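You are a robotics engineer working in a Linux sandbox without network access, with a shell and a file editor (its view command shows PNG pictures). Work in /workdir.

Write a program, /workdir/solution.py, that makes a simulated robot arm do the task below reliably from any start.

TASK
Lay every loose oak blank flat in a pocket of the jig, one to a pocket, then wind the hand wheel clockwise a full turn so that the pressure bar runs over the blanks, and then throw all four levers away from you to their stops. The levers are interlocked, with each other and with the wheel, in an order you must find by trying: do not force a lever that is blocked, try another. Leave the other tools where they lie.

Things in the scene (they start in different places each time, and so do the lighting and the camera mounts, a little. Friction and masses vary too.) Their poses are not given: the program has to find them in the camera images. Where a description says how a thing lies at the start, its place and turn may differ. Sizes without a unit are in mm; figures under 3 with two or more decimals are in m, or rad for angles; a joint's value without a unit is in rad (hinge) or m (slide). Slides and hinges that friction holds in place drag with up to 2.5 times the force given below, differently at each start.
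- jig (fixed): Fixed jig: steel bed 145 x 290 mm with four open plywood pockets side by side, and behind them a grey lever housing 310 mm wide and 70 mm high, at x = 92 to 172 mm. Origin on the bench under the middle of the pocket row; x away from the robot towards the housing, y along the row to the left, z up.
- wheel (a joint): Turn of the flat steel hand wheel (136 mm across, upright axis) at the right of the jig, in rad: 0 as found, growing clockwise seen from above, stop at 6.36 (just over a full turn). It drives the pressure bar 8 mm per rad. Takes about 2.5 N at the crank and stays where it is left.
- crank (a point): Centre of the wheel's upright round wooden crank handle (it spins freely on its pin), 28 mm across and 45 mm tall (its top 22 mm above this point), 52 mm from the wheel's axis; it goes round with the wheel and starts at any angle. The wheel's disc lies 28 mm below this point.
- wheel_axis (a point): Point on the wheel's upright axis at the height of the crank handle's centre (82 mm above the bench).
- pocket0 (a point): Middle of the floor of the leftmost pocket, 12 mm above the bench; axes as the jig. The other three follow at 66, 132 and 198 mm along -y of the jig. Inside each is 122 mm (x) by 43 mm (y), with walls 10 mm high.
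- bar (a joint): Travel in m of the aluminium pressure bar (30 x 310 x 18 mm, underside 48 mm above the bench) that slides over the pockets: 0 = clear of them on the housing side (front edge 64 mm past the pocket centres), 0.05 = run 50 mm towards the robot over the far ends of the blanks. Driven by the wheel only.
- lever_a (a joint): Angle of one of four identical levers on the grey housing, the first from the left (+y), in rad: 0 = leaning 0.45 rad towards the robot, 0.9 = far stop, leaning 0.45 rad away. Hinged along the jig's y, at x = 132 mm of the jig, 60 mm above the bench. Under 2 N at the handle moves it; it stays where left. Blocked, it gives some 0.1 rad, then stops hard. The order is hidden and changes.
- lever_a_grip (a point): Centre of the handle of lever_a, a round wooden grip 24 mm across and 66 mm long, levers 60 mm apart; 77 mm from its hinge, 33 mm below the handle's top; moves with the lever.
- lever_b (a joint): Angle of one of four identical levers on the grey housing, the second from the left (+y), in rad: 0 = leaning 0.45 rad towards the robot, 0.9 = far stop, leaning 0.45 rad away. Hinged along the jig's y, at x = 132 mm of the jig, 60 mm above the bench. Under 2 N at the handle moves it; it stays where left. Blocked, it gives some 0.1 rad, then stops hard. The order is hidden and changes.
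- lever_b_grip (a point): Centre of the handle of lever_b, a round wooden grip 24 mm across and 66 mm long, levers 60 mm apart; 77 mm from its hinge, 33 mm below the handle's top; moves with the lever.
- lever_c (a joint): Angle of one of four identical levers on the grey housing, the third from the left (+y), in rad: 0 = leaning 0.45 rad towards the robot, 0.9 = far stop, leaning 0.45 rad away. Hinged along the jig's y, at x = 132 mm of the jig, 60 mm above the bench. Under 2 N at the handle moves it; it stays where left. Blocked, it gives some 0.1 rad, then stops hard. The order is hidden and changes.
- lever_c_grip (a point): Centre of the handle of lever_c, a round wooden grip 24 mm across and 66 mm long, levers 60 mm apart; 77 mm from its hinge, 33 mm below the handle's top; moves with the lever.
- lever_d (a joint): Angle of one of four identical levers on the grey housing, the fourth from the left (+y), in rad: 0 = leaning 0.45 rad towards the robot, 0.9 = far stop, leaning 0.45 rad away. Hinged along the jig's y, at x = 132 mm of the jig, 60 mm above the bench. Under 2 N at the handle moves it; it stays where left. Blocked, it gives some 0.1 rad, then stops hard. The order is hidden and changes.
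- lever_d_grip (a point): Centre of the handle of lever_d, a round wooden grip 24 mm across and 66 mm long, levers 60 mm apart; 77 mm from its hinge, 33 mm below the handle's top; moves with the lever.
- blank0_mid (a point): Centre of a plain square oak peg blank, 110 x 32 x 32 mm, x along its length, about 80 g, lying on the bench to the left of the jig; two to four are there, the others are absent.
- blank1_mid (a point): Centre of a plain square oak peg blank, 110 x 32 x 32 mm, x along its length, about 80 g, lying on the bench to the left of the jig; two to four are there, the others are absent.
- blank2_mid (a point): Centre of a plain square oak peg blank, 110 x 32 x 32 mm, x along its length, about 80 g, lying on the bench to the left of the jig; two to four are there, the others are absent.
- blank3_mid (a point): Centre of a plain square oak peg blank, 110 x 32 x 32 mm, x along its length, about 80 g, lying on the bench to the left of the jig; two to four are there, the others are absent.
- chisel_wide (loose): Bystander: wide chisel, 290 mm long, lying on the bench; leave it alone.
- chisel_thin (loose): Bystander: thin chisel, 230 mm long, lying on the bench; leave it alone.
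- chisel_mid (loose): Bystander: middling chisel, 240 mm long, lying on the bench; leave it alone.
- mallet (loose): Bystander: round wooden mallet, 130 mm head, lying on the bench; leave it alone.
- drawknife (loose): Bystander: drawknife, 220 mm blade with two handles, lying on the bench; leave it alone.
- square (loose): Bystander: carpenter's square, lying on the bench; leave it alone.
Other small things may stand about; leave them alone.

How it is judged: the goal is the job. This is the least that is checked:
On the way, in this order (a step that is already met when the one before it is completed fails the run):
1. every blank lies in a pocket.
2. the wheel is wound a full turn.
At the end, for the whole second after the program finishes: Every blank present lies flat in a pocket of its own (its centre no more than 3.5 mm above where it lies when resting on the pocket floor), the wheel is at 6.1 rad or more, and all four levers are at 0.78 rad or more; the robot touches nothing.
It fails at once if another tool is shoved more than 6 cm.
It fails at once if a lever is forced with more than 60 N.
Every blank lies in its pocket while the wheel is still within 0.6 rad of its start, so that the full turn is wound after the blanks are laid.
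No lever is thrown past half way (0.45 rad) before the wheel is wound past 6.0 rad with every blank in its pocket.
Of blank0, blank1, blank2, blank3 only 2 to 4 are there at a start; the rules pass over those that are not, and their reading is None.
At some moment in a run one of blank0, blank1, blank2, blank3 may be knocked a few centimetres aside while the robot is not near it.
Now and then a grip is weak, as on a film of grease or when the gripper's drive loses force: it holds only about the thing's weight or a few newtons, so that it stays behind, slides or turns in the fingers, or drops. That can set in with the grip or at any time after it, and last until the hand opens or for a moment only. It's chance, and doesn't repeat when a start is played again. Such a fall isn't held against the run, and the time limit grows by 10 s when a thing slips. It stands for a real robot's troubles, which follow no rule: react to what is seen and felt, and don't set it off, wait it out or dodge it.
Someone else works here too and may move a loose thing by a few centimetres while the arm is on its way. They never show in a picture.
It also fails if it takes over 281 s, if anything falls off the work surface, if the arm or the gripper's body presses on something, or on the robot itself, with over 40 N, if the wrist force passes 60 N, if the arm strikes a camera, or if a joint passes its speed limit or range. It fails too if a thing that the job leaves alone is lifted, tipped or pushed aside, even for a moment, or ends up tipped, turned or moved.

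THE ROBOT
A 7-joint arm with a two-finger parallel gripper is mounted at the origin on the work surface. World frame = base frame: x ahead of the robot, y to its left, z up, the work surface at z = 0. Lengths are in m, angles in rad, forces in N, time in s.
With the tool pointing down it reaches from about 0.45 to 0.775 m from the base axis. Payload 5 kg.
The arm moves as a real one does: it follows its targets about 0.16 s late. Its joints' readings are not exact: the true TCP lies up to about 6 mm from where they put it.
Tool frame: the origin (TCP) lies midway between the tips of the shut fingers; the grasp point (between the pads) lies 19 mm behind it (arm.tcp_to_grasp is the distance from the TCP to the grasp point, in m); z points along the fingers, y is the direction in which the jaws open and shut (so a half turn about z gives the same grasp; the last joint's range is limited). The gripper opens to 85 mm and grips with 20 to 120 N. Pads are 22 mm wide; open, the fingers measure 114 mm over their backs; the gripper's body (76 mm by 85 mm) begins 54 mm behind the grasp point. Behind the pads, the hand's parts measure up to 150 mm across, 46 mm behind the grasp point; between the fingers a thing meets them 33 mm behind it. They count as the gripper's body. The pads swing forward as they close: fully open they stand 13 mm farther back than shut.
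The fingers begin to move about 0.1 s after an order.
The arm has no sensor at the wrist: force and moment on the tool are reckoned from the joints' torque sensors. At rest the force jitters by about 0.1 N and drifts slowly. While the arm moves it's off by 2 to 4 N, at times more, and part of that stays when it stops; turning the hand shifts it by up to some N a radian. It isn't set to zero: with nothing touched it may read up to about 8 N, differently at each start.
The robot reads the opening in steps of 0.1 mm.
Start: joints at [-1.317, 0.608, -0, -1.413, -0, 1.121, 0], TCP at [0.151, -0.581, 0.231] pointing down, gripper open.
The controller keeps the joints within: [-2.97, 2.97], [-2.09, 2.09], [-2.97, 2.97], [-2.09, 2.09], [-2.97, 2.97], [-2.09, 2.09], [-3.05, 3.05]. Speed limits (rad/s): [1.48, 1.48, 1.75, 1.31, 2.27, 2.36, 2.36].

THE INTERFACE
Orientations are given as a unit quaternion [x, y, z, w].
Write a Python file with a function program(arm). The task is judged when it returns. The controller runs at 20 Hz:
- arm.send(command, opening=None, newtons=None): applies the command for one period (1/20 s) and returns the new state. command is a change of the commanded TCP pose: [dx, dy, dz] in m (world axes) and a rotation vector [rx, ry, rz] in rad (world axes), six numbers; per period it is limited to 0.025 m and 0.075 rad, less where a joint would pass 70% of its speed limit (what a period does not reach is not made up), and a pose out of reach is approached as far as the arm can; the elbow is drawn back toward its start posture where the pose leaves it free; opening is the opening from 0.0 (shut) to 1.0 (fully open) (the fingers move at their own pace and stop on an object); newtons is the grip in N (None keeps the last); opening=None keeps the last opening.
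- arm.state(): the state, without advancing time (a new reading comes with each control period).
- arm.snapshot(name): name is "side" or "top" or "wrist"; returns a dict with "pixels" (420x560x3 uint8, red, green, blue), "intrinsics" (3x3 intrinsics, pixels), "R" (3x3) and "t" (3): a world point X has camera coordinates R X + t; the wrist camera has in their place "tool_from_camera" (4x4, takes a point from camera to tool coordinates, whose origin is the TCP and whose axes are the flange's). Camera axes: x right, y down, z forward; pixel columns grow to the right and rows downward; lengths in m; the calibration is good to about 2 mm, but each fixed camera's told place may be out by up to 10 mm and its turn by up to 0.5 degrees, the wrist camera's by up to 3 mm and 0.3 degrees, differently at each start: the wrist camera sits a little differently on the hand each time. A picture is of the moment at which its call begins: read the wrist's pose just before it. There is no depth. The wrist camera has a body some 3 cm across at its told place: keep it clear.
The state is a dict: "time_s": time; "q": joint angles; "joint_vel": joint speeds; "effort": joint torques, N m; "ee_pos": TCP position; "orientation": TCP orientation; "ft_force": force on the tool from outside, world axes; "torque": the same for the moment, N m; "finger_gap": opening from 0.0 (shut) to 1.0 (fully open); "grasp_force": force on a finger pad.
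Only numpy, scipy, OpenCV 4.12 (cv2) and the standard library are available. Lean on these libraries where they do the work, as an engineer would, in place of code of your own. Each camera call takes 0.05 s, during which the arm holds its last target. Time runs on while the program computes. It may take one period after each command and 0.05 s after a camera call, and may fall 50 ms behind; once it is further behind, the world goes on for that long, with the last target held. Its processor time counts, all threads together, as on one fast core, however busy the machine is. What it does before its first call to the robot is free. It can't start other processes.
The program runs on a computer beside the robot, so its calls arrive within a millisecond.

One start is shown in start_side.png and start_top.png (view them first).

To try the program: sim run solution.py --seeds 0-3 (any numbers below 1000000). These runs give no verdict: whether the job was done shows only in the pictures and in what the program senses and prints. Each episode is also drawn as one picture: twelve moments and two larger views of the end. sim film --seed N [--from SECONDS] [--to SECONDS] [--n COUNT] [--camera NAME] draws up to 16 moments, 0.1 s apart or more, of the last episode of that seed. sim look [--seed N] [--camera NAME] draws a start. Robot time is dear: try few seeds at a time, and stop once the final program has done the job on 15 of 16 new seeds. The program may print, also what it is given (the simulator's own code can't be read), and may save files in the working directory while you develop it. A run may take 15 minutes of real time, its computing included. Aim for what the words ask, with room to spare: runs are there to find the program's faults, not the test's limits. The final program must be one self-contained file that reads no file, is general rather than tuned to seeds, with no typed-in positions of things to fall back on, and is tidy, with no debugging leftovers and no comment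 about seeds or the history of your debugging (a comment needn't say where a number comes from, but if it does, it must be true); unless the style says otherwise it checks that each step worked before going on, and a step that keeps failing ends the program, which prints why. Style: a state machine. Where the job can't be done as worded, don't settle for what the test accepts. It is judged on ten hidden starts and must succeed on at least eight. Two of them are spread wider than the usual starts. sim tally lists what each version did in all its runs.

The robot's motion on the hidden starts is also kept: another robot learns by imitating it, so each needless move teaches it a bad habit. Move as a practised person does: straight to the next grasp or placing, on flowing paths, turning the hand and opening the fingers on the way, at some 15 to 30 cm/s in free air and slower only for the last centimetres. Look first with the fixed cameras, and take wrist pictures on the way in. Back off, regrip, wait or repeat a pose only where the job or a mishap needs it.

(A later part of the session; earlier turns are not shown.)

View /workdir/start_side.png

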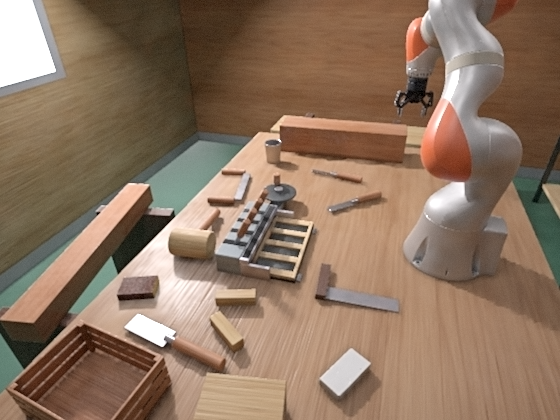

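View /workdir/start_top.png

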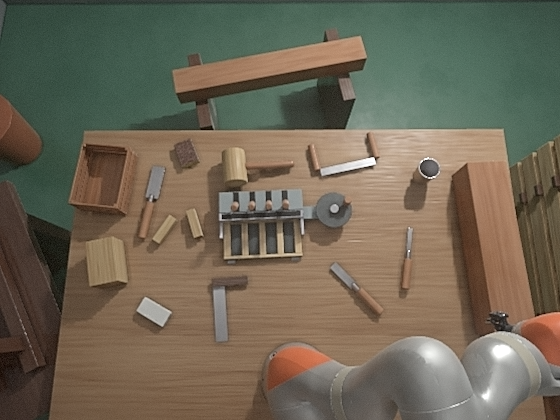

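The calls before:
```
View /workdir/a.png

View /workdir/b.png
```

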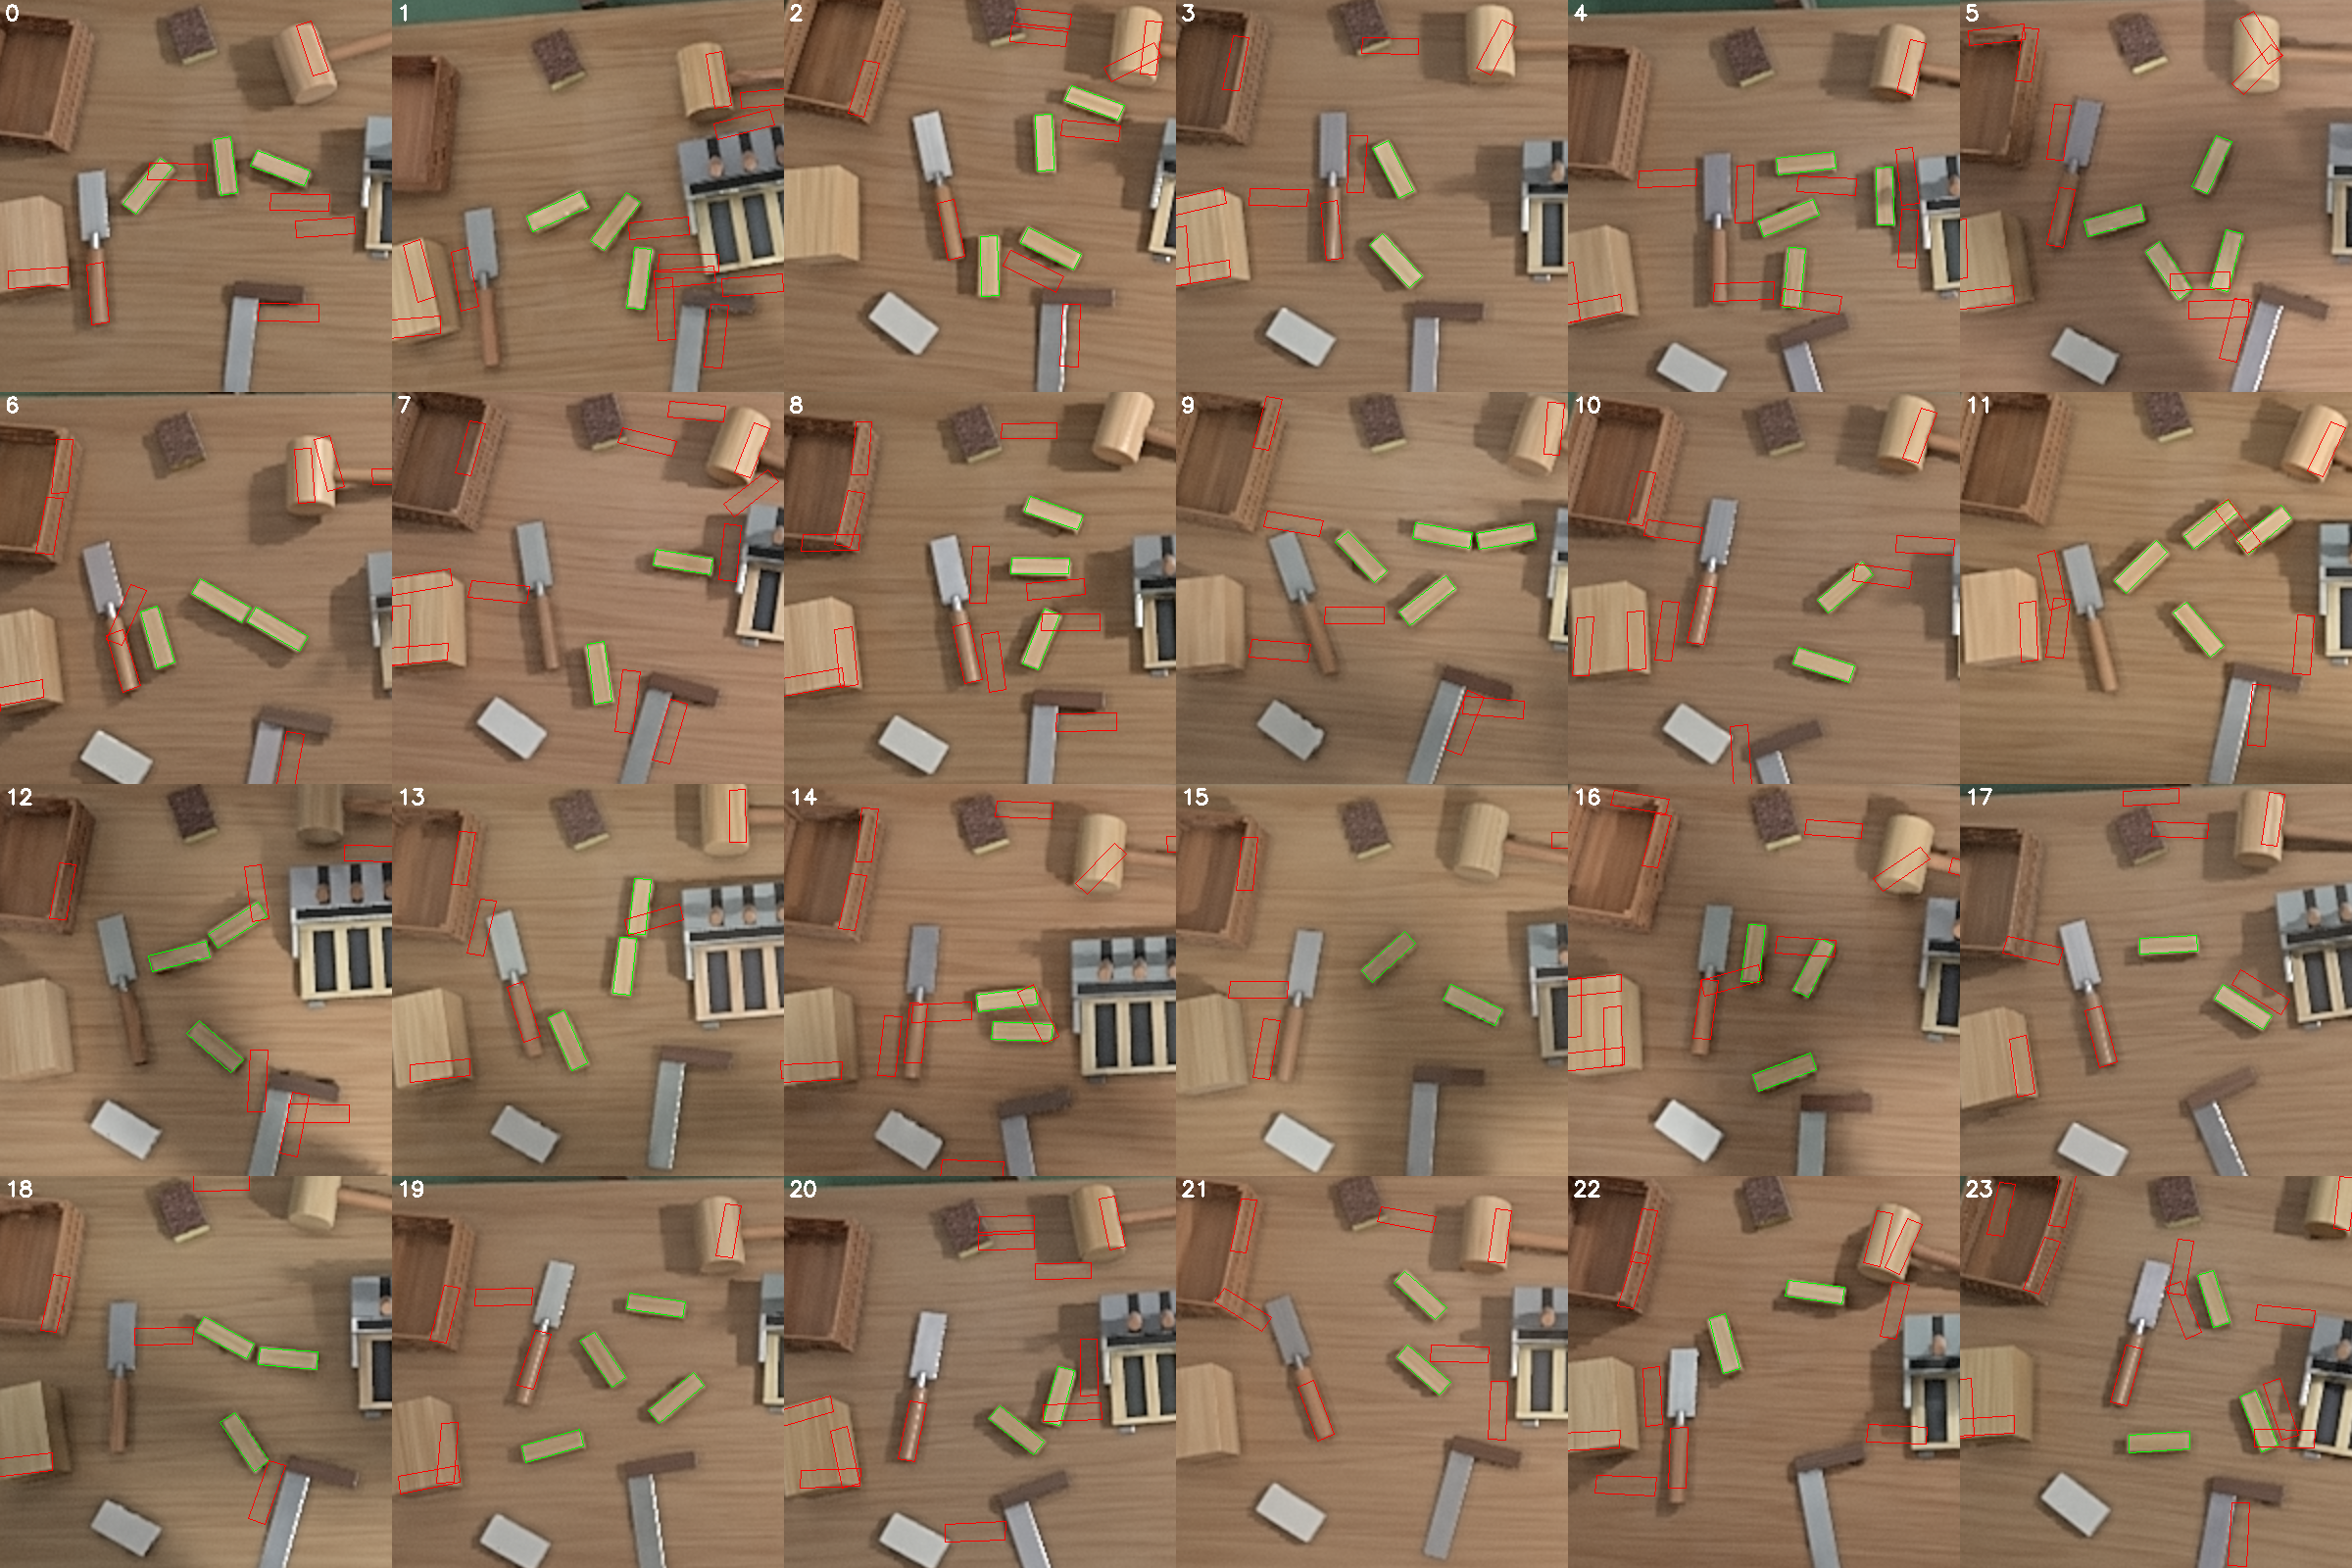

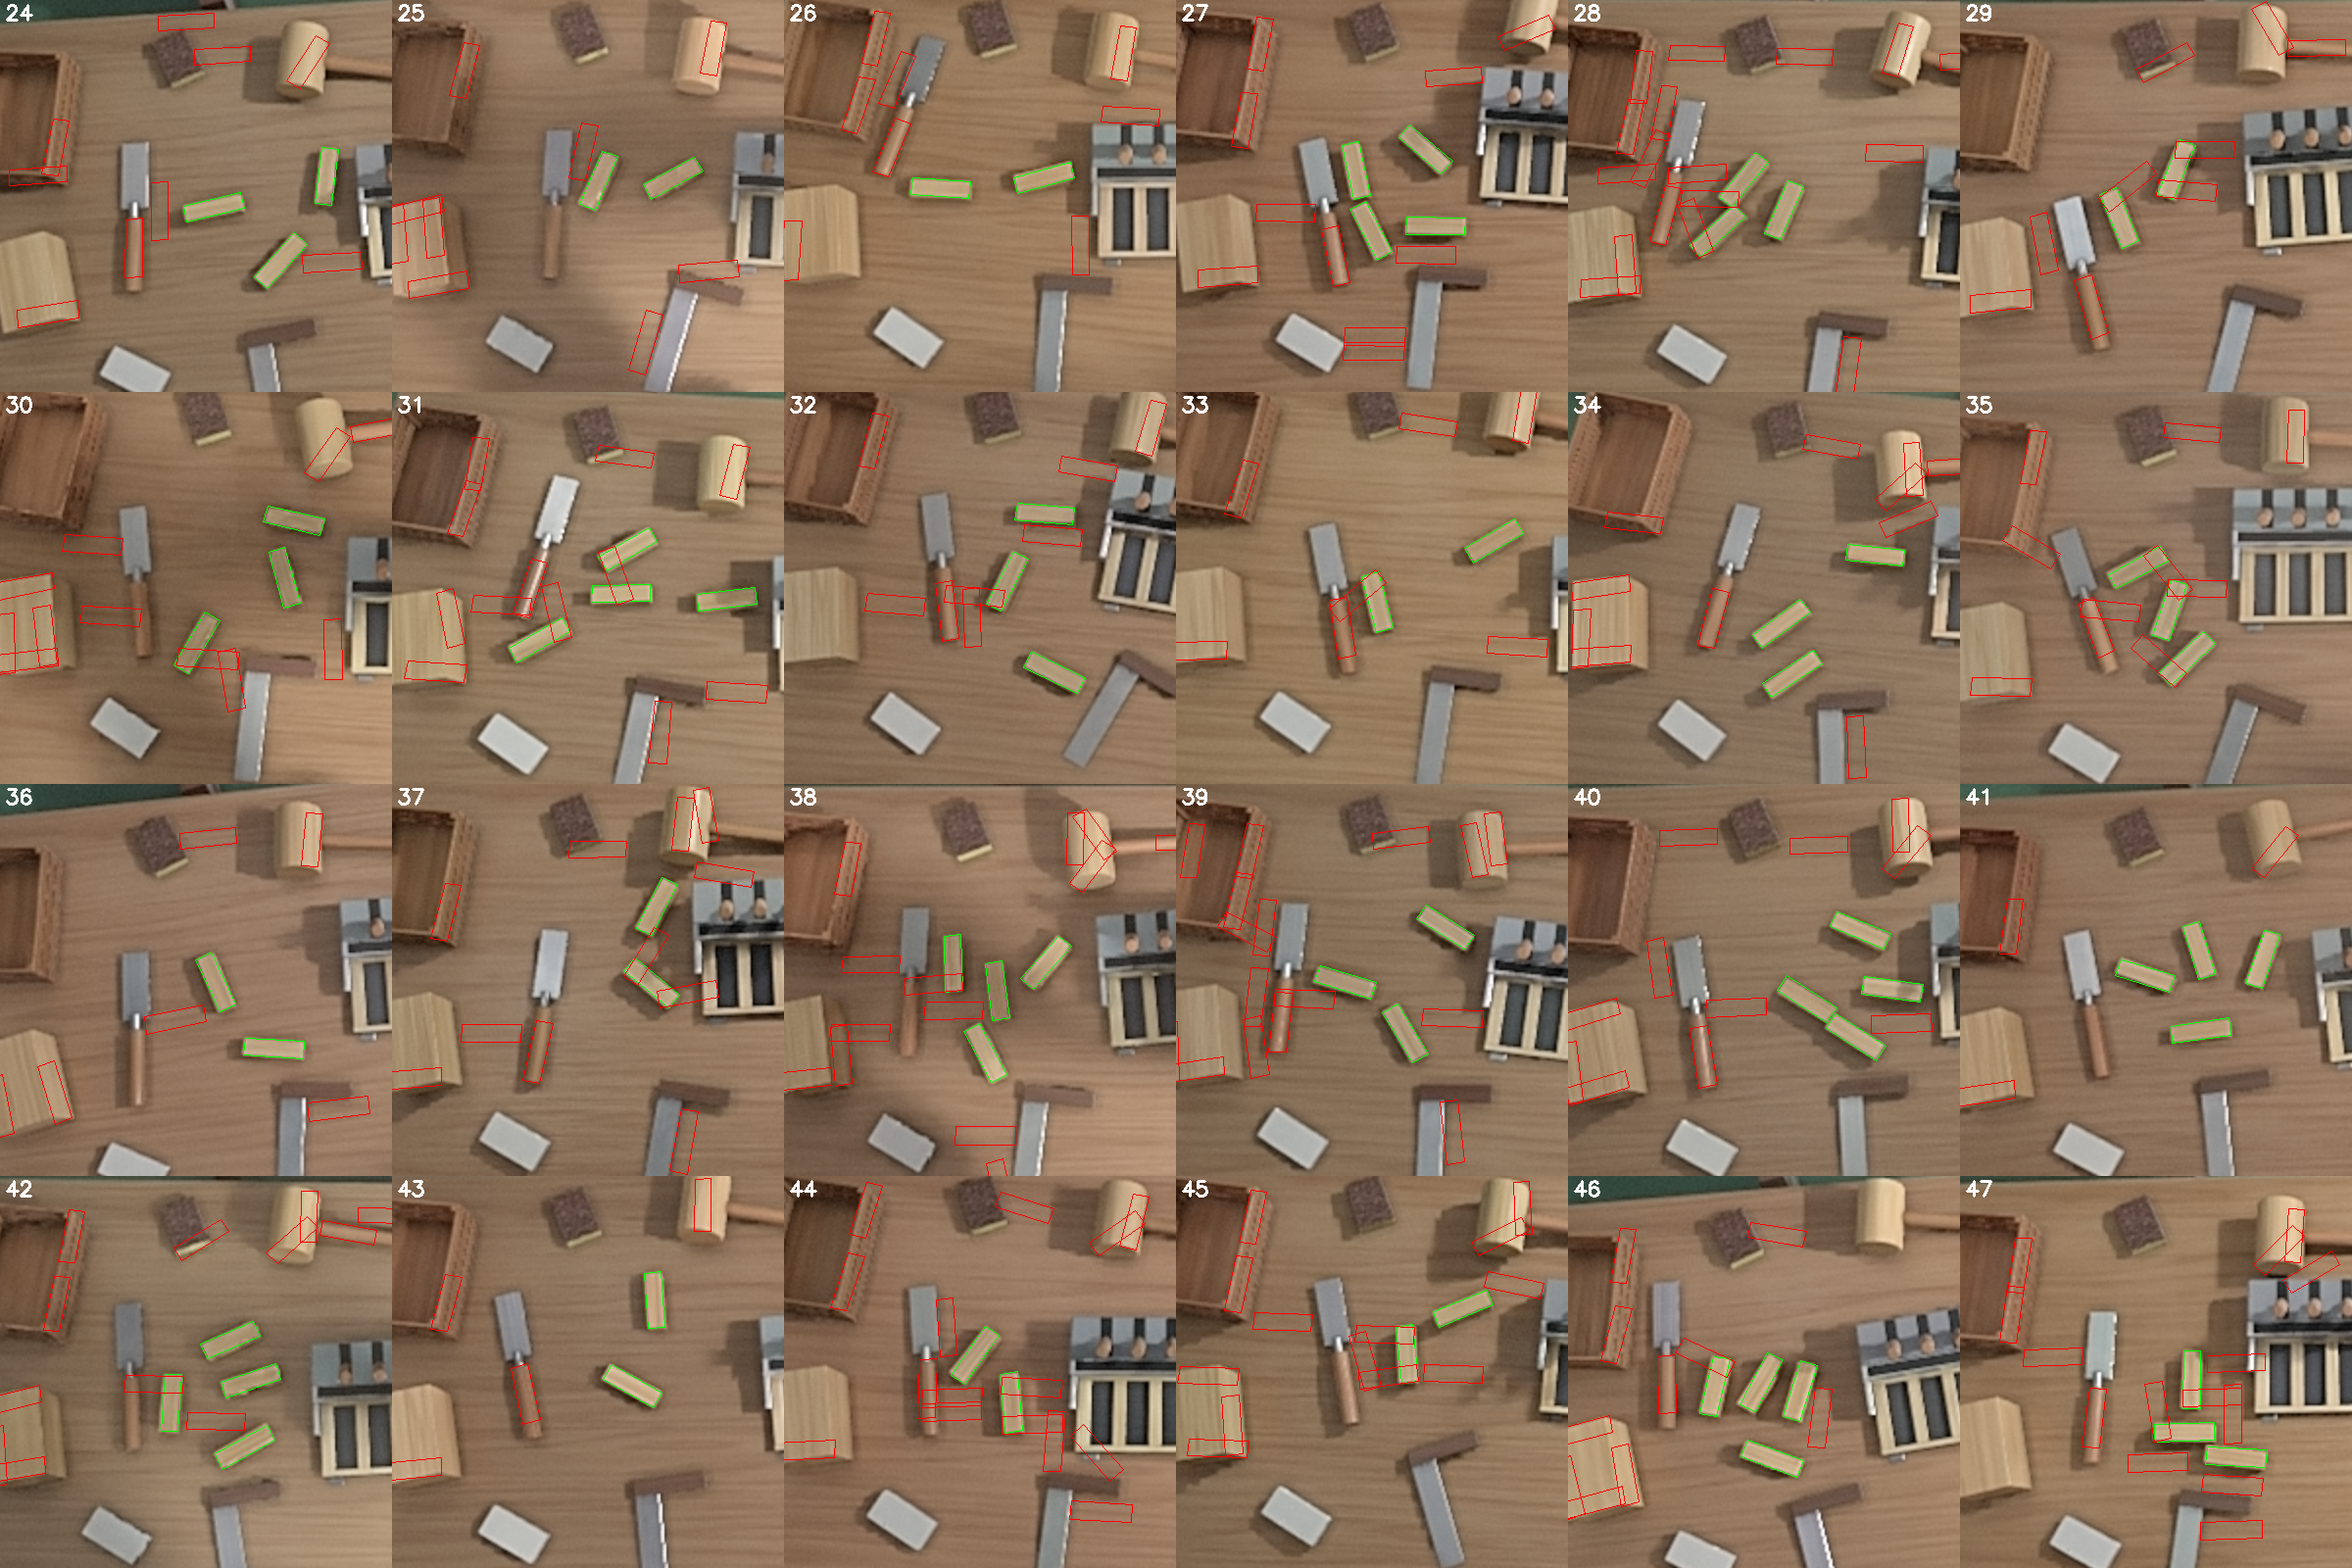

